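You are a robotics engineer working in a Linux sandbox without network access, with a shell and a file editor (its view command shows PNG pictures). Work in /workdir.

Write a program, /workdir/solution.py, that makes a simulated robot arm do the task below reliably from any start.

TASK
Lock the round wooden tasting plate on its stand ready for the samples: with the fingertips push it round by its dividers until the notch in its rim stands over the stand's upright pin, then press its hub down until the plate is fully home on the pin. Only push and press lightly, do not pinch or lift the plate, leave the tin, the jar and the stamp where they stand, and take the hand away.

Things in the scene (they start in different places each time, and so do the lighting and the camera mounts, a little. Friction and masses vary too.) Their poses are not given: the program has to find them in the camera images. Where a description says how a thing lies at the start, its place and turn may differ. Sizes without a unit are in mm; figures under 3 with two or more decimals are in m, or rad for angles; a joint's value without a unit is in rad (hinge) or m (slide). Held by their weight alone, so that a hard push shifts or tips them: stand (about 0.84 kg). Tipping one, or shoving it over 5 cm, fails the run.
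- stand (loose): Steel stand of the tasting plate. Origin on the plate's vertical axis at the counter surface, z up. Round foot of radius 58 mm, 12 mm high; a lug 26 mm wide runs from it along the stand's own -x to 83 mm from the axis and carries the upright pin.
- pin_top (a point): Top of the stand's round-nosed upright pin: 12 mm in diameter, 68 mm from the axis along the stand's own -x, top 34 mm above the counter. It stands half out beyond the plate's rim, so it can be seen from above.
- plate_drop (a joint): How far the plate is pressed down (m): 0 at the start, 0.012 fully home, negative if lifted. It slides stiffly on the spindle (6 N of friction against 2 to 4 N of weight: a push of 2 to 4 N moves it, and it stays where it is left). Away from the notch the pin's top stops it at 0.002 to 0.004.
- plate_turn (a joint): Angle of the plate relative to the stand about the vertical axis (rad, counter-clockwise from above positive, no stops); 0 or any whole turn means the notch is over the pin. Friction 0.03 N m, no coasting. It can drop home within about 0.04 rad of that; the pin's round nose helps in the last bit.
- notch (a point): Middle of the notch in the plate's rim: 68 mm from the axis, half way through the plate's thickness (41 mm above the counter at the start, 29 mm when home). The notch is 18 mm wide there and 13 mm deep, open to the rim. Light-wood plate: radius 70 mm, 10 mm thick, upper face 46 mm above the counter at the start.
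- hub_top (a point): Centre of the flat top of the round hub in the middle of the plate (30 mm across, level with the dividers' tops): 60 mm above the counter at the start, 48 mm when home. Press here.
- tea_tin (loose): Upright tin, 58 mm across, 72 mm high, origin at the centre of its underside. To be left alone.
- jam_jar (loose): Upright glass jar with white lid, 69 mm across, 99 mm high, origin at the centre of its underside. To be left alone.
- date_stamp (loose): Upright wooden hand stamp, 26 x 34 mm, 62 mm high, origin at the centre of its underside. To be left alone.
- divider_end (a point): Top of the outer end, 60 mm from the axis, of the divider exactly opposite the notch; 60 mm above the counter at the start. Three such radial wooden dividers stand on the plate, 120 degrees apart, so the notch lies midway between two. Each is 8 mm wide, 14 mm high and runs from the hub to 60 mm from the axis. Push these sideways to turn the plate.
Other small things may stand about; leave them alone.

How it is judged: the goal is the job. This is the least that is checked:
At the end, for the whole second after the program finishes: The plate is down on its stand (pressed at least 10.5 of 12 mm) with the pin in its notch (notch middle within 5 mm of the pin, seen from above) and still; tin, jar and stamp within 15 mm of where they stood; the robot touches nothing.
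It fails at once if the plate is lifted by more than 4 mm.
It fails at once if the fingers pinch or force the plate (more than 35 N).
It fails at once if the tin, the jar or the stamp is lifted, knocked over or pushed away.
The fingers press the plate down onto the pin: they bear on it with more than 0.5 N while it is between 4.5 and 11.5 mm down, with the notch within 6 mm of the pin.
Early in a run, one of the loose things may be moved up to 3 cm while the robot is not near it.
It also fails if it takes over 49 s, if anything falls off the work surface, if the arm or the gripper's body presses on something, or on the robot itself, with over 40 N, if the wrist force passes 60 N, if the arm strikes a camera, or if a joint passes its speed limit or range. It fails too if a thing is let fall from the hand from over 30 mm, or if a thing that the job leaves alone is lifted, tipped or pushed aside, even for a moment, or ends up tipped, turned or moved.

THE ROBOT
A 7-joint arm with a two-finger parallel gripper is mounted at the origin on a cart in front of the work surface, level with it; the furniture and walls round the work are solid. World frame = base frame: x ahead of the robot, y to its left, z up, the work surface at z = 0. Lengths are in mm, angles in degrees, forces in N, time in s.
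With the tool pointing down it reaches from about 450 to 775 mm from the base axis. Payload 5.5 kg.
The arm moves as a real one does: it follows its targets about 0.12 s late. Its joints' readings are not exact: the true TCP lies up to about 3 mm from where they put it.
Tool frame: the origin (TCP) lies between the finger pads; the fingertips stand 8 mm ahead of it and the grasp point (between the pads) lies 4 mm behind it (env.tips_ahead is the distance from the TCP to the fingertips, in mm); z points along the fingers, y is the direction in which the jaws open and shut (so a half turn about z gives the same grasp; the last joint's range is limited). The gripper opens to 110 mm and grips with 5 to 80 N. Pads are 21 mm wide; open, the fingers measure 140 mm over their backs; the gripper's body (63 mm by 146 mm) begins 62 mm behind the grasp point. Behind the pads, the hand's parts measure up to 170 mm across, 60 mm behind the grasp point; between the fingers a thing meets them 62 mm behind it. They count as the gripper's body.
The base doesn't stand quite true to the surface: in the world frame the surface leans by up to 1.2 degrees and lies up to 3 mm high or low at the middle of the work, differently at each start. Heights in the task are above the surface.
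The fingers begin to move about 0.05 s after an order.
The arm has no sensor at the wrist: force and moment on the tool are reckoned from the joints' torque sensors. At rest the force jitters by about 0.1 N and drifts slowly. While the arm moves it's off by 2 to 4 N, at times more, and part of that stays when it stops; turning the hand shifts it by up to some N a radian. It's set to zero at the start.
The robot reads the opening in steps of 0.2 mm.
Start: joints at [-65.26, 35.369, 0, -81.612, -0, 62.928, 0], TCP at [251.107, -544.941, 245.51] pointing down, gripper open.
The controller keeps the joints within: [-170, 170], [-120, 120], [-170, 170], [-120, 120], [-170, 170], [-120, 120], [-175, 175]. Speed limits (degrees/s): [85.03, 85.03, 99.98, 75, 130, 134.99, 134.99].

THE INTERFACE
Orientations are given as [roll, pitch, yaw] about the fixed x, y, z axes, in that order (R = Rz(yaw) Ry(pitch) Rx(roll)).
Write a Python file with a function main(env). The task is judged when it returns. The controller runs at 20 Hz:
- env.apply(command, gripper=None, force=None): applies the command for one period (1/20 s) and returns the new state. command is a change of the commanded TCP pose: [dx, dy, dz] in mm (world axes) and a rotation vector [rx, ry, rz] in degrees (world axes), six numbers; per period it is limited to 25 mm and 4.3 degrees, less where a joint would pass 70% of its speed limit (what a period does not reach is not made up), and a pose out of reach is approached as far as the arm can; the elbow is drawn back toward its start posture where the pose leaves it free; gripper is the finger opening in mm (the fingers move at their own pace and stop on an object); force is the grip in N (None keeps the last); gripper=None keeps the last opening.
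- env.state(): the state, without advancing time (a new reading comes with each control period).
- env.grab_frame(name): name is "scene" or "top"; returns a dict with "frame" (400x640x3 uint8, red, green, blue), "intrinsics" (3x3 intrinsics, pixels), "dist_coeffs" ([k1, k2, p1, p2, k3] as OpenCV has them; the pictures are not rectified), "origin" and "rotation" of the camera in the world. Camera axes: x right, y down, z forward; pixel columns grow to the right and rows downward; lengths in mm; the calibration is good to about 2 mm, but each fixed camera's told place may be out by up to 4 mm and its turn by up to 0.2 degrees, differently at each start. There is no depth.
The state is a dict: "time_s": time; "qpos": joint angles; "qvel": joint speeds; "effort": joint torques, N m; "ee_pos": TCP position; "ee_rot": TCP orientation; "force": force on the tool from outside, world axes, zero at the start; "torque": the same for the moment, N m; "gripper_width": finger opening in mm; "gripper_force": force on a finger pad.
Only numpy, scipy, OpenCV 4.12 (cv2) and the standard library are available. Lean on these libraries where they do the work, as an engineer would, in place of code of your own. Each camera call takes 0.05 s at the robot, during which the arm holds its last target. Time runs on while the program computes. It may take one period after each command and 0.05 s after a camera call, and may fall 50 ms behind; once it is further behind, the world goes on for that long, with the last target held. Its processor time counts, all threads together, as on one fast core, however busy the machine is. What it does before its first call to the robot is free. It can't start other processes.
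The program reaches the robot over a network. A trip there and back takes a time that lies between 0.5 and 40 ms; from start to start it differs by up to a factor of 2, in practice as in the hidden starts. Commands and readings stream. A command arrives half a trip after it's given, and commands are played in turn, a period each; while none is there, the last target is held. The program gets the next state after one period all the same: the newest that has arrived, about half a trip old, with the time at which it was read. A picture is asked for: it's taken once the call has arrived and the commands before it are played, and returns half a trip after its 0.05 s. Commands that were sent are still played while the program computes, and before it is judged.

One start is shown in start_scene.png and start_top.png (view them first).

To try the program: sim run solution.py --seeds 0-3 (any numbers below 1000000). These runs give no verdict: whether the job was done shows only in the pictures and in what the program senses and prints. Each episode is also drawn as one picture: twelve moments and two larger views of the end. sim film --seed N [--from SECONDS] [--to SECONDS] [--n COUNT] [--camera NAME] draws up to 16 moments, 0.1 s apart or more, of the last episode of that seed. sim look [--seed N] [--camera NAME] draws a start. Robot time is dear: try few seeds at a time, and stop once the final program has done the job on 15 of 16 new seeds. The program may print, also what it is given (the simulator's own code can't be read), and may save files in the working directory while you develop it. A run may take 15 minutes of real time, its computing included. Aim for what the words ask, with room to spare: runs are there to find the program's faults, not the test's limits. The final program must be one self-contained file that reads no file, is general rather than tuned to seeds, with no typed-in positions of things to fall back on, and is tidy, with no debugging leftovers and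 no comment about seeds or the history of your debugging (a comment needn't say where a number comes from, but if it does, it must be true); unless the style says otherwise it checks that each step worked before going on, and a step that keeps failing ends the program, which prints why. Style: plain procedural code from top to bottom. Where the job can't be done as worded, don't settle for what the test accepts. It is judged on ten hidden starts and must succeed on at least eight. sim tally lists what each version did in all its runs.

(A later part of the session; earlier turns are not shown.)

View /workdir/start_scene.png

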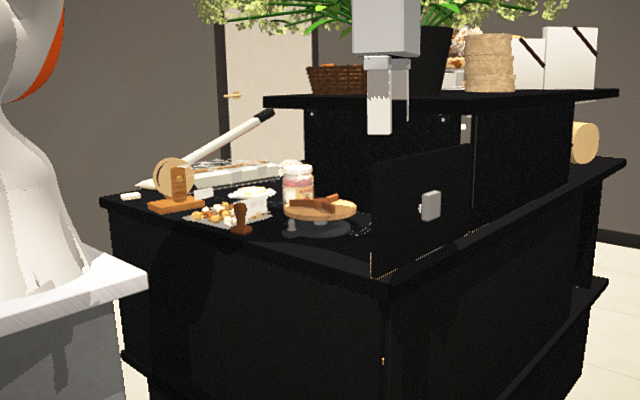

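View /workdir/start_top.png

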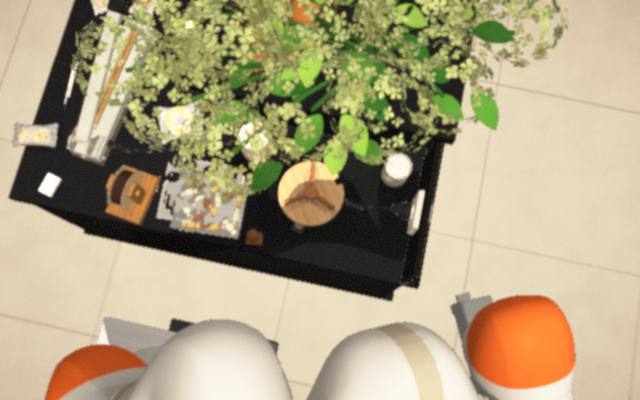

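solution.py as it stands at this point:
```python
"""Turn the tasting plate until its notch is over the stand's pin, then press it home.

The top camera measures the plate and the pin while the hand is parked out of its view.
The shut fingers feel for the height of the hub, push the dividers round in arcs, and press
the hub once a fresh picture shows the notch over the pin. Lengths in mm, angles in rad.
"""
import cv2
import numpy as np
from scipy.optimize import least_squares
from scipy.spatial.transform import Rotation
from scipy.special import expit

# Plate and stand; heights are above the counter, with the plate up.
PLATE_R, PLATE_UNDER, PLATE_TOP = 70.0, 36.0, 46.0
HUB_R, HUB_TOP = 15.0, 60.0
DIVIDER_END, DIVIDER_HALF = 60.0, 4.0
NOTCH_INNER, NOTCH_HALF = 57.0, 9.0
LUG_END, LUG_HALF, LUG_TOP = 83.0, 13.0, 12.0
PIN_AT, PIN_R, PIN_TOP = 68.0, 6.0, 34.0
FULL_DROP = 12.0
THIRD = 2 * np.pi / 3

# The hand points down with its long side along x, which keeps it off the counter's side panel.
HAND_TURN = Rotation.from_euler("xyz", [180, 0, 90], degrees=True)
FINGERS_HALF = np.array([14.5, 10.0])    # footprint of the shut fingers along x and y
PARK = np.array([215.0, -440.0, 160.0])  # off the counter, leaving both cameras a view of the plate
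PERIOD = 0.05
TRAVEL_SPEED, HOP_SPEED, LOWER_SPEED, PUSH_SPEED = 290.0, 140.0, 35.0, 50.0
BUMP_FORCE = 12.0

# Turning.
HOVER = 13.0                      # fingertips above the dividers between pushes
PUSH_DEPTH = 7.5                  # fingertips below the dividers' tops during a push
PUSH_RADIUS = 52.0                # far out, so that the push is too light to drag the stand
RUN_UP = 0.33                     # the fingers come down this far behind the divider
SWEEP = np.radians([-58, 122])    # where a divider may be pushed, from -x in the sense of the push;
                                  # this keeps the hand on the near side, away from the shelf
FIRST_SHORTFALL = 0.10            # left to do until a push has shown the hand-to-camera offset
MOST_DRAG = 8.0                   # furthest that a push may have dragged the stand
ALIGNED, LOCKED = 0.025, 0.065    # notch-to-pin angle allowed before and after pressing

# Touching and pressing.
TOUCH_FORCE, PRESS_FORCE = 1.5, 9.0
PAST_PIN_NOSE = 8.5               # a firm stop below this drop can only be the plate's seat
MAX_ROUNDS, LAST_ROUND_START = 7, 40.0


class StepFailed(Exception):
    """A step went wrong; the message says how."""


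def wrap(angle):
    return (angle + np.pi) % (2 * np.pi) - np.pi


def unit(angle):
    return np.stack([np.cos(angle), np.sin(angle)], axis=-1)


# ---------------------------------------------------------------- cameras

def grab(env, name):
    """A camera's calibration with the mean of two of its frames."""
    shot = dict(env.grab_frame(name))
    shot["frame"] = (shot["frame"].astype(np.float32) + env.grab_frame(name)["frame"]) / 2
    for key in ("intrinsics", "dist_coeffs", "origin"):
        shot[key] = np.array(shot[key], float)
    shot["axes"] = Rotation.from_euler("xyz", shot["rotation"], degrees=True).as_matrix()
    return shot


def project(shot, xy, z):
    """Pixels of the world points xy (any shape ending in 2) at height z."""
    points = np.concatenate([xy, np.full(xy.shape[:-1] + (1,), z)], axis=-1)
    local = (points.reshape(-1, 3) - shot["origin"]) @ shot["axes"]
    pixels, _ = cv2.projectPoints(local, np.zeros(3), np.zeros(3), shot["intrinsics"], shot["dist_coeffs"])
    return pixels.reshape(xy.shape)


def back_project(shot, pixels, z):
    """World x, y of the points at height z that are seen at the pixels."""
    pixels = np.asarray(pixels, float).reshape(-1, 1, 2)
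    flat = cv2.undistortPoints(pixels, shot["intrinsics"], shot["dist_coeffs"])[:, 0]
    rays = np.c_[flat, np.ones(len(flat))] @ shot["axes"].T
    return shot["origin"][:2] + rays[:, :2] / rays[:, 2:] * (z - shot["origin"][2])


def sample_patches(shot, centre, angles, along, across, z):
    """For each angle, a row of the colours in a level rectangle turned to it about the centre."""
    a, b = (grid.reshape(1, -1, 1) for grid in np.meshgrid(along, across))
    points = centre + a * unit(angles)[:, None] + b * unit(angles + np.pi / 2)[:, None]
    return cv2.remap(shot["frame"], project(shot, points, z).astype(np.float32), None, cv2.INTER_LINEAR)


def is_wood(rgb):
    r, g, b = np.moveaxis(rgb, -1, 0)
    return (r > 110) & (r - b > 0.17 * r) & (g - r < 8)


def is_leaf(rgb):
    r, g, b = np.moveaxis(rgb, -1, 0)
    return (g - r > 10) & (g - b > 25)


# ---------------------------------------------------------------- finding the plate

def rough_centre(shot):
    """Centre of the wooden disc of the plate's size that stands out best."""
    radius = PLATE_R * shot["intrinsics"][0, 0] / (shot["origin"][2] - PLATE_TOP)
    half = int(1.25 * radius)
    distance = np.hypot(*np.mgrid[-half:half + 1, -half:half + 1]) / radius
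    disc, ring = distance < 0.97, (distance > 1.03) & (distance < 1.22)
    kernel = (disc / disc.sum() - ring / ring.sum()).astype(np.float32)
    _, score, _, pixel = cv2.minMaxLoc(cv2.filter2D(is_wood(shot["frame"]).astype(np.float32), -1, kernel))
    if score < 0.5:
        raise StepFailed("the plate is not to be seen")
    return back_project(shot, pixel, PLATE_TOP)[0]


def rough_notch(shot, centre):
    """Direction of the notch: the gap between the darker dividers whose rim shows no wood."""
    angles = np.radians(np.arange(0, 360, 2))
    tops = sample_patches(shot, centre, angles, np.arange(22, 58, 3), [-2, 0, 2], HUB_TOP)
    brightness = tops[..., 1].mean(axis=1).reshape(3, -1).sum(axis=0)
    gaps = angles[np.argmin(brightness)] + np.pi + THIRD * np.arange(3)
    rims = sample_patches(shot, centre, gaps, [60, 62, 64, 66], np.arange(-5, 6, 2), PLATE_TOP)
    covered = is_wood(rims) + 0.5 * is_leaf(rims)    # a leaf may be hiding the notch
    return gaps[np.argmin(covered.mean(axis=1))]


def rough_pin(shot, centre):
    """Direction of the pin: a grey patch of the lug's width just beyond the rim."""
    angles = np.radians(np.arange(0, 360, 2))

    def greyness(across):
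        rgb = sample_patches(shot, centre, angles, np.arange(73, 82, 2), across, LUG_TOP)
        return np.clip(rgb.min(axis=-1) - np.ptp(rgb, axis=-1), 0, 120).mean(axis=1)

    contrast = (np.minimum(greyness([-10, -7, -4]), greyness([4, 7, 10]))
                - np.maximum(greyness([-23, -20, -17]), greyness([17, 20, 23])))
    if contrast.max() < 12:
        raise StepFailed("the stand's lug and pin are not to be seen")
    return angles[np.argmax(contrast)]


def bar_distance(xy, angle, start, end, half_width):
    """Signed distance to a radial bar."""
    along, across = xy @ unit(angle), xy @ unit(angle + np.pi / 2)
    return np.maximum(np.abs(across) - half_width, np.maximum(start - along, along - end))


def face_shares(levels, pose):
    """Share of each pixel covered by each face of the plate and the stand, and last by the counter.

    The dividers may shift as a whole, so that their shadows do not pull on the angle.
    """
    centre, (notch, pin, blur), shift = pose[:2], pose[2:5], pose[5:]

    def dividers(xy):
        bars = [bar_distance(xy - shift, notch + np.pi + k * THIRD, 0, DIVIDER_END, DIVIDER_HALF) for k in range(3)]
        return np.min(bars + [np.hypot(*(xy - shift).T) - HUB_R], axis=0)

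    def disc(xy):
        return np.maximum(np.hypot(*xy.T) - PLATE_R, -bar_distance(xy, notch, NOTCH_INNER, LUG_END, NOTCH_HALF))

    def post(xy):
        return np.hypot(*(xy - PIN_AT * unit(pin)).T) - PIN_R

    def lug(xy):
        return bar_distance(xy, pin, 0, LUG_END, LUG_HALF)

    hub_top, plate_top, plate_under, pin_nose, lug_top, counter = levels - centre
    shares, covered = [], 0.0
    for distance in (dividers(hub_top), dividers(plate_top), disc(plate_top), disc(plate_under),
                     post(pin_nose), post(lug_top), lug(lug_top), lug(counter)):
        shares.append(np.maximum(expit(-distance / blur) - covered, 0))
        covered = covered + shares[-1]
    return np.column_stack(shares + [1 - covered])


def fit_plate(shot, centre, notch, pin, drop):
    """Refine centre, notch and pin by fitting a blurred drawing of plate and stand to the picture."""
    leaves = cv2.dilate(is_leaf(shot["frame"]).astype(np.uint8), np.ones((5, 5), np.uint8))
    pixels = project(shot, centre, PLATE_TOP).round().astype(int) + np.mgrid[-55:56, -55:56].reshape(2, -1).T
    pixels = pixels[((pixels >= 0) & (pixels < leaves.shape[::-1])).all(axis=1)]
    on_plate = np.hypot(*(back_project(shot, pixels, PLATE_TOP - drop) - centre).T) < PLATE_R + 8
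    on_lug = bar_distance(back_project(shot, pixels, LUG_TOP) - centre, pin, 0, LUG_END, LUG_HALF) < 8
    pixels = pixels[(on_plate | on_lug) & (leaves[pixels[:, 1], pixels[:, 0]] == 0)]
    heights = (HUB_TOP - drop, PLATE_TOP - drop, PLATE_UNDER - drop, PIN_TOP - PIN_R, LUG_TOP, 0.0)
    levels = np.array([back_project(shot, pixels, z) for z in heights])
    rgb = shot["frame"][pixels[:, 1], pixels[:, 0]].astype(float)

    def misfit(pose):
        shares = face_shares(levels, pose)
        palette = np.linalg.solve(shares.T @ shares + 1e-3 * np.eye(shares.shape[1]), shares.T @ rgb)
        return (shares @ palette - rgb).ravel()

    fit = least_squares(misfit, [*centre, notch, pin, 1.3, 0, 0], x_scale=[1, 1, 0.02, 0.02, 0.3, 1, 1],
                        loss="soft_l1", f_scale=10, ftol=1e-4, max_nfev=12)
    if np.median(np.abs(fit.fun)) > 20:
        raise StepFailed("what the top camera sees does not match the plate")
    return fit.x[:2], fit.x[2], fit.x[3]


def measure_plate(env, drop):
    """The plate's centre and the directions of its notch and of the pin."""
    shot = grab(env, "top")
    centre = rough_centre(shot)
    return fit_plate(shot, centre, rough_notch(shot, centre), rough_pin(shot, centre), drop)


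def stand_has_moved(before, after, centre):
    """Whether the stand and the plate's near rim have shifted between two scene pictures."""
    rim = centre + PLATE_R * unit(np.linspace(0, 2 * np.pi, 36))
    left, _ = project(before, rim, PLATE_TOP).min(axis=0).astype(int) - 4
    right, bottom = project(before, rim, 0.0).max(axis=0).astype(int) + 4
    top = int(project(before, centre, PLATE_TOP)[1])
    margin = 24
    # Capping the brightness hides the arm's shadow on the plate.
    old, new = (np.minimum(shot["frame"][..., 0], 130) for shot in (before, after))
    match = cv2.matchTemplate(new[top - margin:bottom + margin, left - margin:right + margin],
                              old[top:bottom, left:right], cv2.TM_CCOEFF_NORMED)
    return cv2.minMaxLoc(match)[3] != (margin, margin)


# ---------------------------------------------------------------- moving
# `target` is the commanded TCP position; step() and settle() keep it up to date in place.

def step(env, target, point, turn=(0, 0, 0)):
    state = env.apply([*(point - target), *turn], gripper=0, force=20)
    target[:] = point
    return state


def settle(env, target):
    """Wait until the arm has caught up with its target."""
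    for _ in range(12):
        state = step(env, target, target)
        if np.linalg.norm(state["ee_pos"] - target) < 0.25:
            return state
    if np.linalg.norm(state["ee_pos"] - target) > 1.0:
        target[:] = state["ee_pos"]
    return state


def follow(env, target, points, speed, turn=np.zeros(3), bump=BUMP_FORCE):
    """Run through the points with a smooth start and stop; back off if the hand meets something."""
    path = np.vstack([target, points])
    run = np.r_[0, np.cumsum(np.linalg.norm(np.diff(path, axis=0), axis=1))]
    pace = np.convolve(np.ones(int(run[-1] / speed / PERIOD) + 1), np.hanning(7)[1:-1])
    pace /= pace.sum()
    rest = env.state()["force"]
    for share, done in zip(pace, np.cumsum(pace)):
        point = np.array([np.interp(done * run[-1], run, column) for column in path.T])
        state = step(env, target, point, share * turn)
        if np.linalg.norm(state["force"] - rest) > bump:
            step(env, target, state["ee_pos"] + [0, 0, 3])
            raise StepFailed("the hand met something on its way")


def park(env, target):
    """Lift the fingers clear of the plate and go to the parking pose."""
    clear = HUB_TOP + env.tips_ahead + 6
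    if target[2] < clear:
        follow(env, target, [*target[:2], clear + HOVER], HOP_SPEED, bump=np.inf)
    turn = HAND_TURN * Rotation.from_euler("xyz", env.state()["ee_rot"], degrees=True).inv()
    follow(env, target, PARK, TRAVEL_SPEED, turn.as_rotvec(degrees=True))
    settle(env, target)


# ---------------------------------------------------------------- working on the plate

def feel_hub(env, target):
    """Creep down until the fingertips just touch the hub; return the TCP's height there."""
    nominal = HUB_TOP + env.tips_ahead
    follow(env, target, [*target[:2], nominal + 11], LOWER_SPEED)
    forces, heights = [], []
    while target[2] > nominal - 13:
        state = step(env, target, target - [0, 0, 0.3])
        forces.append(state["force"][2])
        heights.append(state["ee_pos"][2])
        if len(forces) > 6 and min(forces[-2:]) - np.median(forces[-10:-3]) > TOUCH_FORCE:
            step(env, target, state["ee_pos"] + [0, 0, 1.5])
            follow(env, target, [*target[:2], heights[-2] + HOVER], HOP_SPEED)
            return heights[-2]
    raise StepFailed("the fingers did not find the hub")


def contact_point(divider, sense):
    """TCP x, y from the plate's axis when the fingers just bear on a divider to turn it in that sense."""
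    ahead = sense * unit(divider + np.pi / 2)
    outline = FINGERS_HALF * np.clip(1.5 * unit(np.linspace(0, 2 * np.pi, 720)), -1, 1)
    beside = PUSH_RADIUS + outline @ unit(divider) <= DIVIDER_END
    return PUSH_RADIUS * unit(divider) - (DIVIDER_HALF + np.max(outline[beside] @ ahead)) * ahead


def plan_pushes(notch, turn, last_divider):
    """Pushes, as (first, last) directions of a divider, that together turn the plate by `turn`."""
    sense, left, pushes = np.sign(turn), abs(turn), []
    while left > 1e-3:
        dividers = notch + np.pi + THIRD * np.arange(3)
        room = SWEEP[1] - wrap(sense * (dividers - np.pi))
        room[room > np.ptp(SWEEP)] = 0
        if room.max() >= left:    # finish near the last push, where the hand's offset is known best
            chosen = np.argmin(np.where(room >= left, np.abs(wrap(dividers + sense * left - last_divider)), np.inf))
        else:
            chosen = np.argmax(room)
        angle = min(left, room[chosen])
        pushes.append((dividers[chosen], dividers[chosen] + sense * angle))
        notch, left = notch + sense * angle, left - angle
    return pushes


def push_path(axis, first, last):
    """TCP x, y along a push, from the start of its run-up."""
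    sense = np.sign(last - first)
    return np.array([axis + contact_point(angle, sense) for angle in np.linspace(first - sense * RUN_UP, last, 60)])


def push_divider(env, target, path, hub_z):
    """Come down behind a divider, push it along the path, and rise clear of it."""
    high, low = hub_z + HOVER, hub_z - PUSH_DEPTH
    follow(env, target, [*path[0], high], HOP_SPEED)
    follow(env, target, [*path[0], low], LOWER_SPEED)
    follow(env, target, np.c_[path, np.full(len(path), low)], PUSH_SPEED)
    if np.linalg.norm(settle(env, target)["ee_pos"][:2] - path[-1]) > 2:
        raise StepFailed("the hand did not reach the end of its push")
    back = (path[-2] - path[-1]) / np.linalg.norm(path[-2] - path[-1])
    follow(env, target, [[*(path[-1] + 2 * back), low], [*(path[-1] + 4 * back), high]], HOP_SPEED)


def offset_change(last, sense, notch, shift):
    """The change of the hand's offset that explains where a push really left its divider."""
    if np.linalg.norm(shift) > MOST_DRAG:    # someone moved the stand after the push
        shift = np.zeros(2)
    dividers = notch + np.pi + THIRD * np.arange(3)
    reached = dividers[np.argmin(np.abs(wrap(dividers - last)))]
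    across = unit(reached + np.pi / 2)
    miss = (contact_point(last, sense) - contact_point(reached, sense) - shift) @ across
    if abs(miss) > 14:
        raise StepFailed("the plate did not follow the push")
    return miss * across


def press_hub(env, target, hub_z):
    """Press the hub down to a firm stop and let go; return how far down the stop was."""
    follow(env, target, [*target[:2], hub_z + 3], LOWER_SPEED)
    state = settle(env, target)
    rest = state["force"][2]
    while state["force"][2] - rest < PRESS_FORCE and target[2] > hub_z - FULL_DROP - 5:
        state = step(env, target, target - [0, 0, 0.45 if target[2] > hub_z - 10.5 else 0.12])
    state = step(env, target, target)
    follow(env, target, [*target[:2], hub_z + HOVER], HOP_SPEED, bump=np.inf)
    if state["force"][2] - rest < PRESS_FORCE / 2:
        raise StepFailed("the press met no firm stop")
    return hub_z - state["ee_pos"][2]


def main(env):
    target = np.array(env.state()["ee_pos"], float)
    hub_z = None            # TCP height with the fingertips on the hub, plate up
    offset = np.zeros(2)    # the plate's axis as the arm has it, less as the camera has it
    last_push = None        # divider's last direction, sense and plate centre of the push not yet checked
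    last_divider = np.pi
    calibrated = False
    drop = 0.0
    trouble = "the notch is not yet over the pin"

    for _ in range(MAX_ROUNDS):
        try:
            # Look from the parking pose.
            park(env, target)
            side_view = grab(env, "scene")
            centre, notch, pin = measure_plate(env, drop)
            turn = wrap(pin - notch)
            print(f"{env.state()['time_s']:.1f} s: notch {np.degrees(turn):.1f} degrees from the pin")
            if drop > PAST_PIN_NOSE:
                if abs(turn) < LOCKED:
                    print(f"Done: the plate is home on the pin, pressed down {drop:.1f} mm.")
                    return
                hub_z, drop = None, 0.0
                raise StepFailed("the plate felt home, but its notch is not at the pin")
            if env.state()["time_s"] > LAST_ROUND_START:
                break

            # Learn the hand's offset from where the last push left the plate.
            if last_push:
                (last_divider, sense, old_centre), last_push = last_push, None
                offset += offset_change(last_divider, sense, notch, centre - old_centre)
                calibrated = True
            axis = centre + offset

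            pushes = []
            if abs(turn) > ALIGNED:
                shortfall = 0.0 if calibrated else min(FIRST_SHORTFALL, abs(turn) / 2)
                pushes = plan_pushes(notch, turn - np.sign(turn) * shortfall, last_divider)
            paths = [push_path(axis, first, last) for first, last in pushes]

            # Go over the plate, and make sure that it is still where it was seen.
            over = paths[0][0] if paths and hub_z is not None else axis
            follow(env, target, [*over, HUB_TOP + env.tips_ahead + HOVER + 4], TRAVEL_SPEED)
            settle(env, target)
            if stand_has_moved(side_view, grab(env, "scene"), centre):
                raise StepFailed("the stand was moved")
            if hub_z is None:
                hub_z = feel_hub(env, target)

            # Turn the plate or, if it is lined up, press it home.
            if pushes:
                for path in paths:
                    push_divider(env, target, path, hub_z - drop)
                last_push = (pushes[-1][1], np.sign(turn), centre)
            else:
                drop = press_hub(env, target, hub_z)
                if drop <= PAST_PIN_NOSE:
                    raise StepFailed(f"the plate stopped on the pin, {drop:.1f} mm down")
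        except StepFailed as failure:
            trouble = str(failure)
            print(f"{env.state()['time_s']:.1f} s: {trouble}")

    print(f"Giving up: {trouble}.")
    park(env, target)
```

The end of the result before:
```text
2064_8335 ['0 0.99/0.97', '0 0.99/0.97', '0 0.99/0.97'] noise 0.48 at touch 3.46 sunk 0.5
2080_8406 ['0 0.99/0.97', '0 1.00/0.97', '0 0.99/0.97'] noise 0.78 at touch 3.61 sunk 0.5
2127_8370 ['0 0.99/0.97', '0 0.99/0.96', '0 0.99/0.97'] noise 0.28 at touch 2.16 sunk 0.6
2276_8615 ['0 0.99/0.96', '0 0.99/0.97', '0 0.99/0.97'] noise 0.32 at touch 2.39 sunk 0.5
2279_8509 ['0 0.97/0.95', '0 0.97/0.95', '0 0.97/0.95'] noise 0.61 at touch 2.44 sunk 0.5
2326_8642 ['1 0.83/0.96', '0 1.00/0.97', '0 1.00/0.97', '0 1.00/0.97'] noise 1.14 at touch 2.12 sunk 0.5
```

```bash
cd /workdir; python3 - <<'E'
s=open('solution.py').read()
def rep(a,b):
    global s
    assert s.count(a)==1,a
    s=s.replace(a,b)
rep("HOVER = 13.0 ","HOVER = 11.0 ")
rep("hub_z - FULL_DROP - 5","hub_z - FULL_DROP - 9")
rep("""ALIGNED, LOCKED = 0.025, 0.065    # notch-to-pin angle allowed before and after pressing
""","""ALIGNED = 0.025                   # notch-to-pin angle at which the plate is pressed
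NEARLY_ALIGNED = 0.06             # the same when time is short; also the most allowed once it is home
""")
rep("MAX_ROUNDS, LAST_ROUND_START = 7, 40.0","\n# A round is one look followed by turning or pressing; times in s.\nMAX_ROUNDS, LAST_TURN_START, LAST_ROUND_START = 7, 34.0, 40.0")
rep("abs(turn) < LOCKED","abs(turn) < NEARLY_ALIGNED")
rep("""            print(f"{env.state()['time_s']:.1f} s: notch {np""","""            now = env.state()["time_s"]
            print(f"{now:.1f} s: notch {np""")
rep("""if env.state()["time_s"] > LAST_ROUND_START:""","if now > LAST_ROUND_START:")
rep("if abs(turn) > ALIGNED:","if abs(turn) > (ALIGNED if now < LAST_TURN_START else NEARLY_ALIGNED):")
rep("hub_z, drop = None, 0.0\n","drop = 0.0\n")
rep(""" s: {trouble}")
""",""" s: {trouble}")
            if drop == 0:    # not pressed yet, so the hub's height can be felt afresh
                hub_z = None
""")
rep('''    """TCP x, y from the plate's axis when the fingers just bear on a divider to turn it in that sense."""''','''    """TCP x, y from the plate's axis when the fingers just bear on a divider to turn it in that sense.

    The part of the fingers' outline that overhangs the divider's end cannot touch it.
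    """''')
rep("""    offset = np.zeros(2)    # the plate's axis as the arm has it, less as the camera has it""","""    offset = np.zeros(2)    # from the plate's axis as the camera has it to where the arm finds it""")
rep("""    drop = 0.0
    trouble""","""    drop = 0.0              # how far the plate has been pressed down
    trouble""")
open('solution.py','w').write(s)
E
cat solution.py > dev.py; cat >> dev.py <<'E'

_mp=measure_plate; _n=[0]
def measure_plate(env,drop):
    c,n,p=_mp(env,drop); _n[0]+=1
    if _n[0]==2: p=n
    return c,n,p
E
cat dev_tail.py >> dev.py; sim run dev.py --seeds 5,7
```

```text
seed 5: ran (30.26 s, 0.46 s of it while the program computed)
  peaks (forces smoothed over 0.04 s; joint_speed as a share of its limit): {'wrist_N': 13.06, 'joint_speed': 0.64}
  printed:
        measure_plate [485.3, -276.5, 232.9, 177.8]
    1.3 s: notch -55.1 degrees from the pin
        plan_pushes [[173.0, 123.0]]
        feel_hub 67.09
        measure_plate [459.3, -264.7, 185.3, 185.3]
    11.0 s: notch 0.0 degrees from the pin
        offset_change [1.35, 0.96]
        press_hub 3.34
    14.5 s: the plate stopped on the pin, 3.3 mm down
        measure_plate [459.4, -264.5, 184.9, 178.0]
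    16.4 s: notch -6.8 degrees from the pin
        plan_pushes [[125.0, 118.0]]
        measure_plate [459.4, -264.5, 178.1, 178.0]
    22.0 s: notch -0.1 degrees from the pin
        offset_change [0.07, 0.04]
        press_hub 11.94
        measure_plate [459.6, -264.4, 178.3, 178.1]
    29.0 s: notch -0.3 degrees from the pin
    Done: the plate is home on the pin, pressed down 11.9 mm.
        key 2216_8366 minq4 -111.7
seed 7: ran (20.82 s, 0.34 s of it while the program computed)
  peaks (forces smoothed over 0.04 s; joint_speed as a share of its limit): {'wrist_N': 12.14, 'joint_speed': 0.64}
  printed:
        measure_plate [468.2, -212.9, 273.6, 149.7]
    1.3 s: notch -123.9 degrees from the pin
        plan_pushes [[214.0, 95.0]]
        feel_hub 70.12
        measure_plate [454.1, -220.2, 154.1, 154.1]
    12.4 s: notch 0.0 degrees from the pin
        offset_change [-1.38, -0.1]
        press_hub 12.27
        measure_plate [454.5, -220.0, 151.9, 150.4]
    19.5 s: notch -1.5 degrees from the pin
    Done: the plate is home on the pin, pressed down 12.3 mm.
        key 2434_8576 minq4 -114.1
seed 5 drawn, picture: /workdir/pics/film_19_5.png
seed 7 drawn, picture: /workdir/pics/film_19_7.png
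2 run
```

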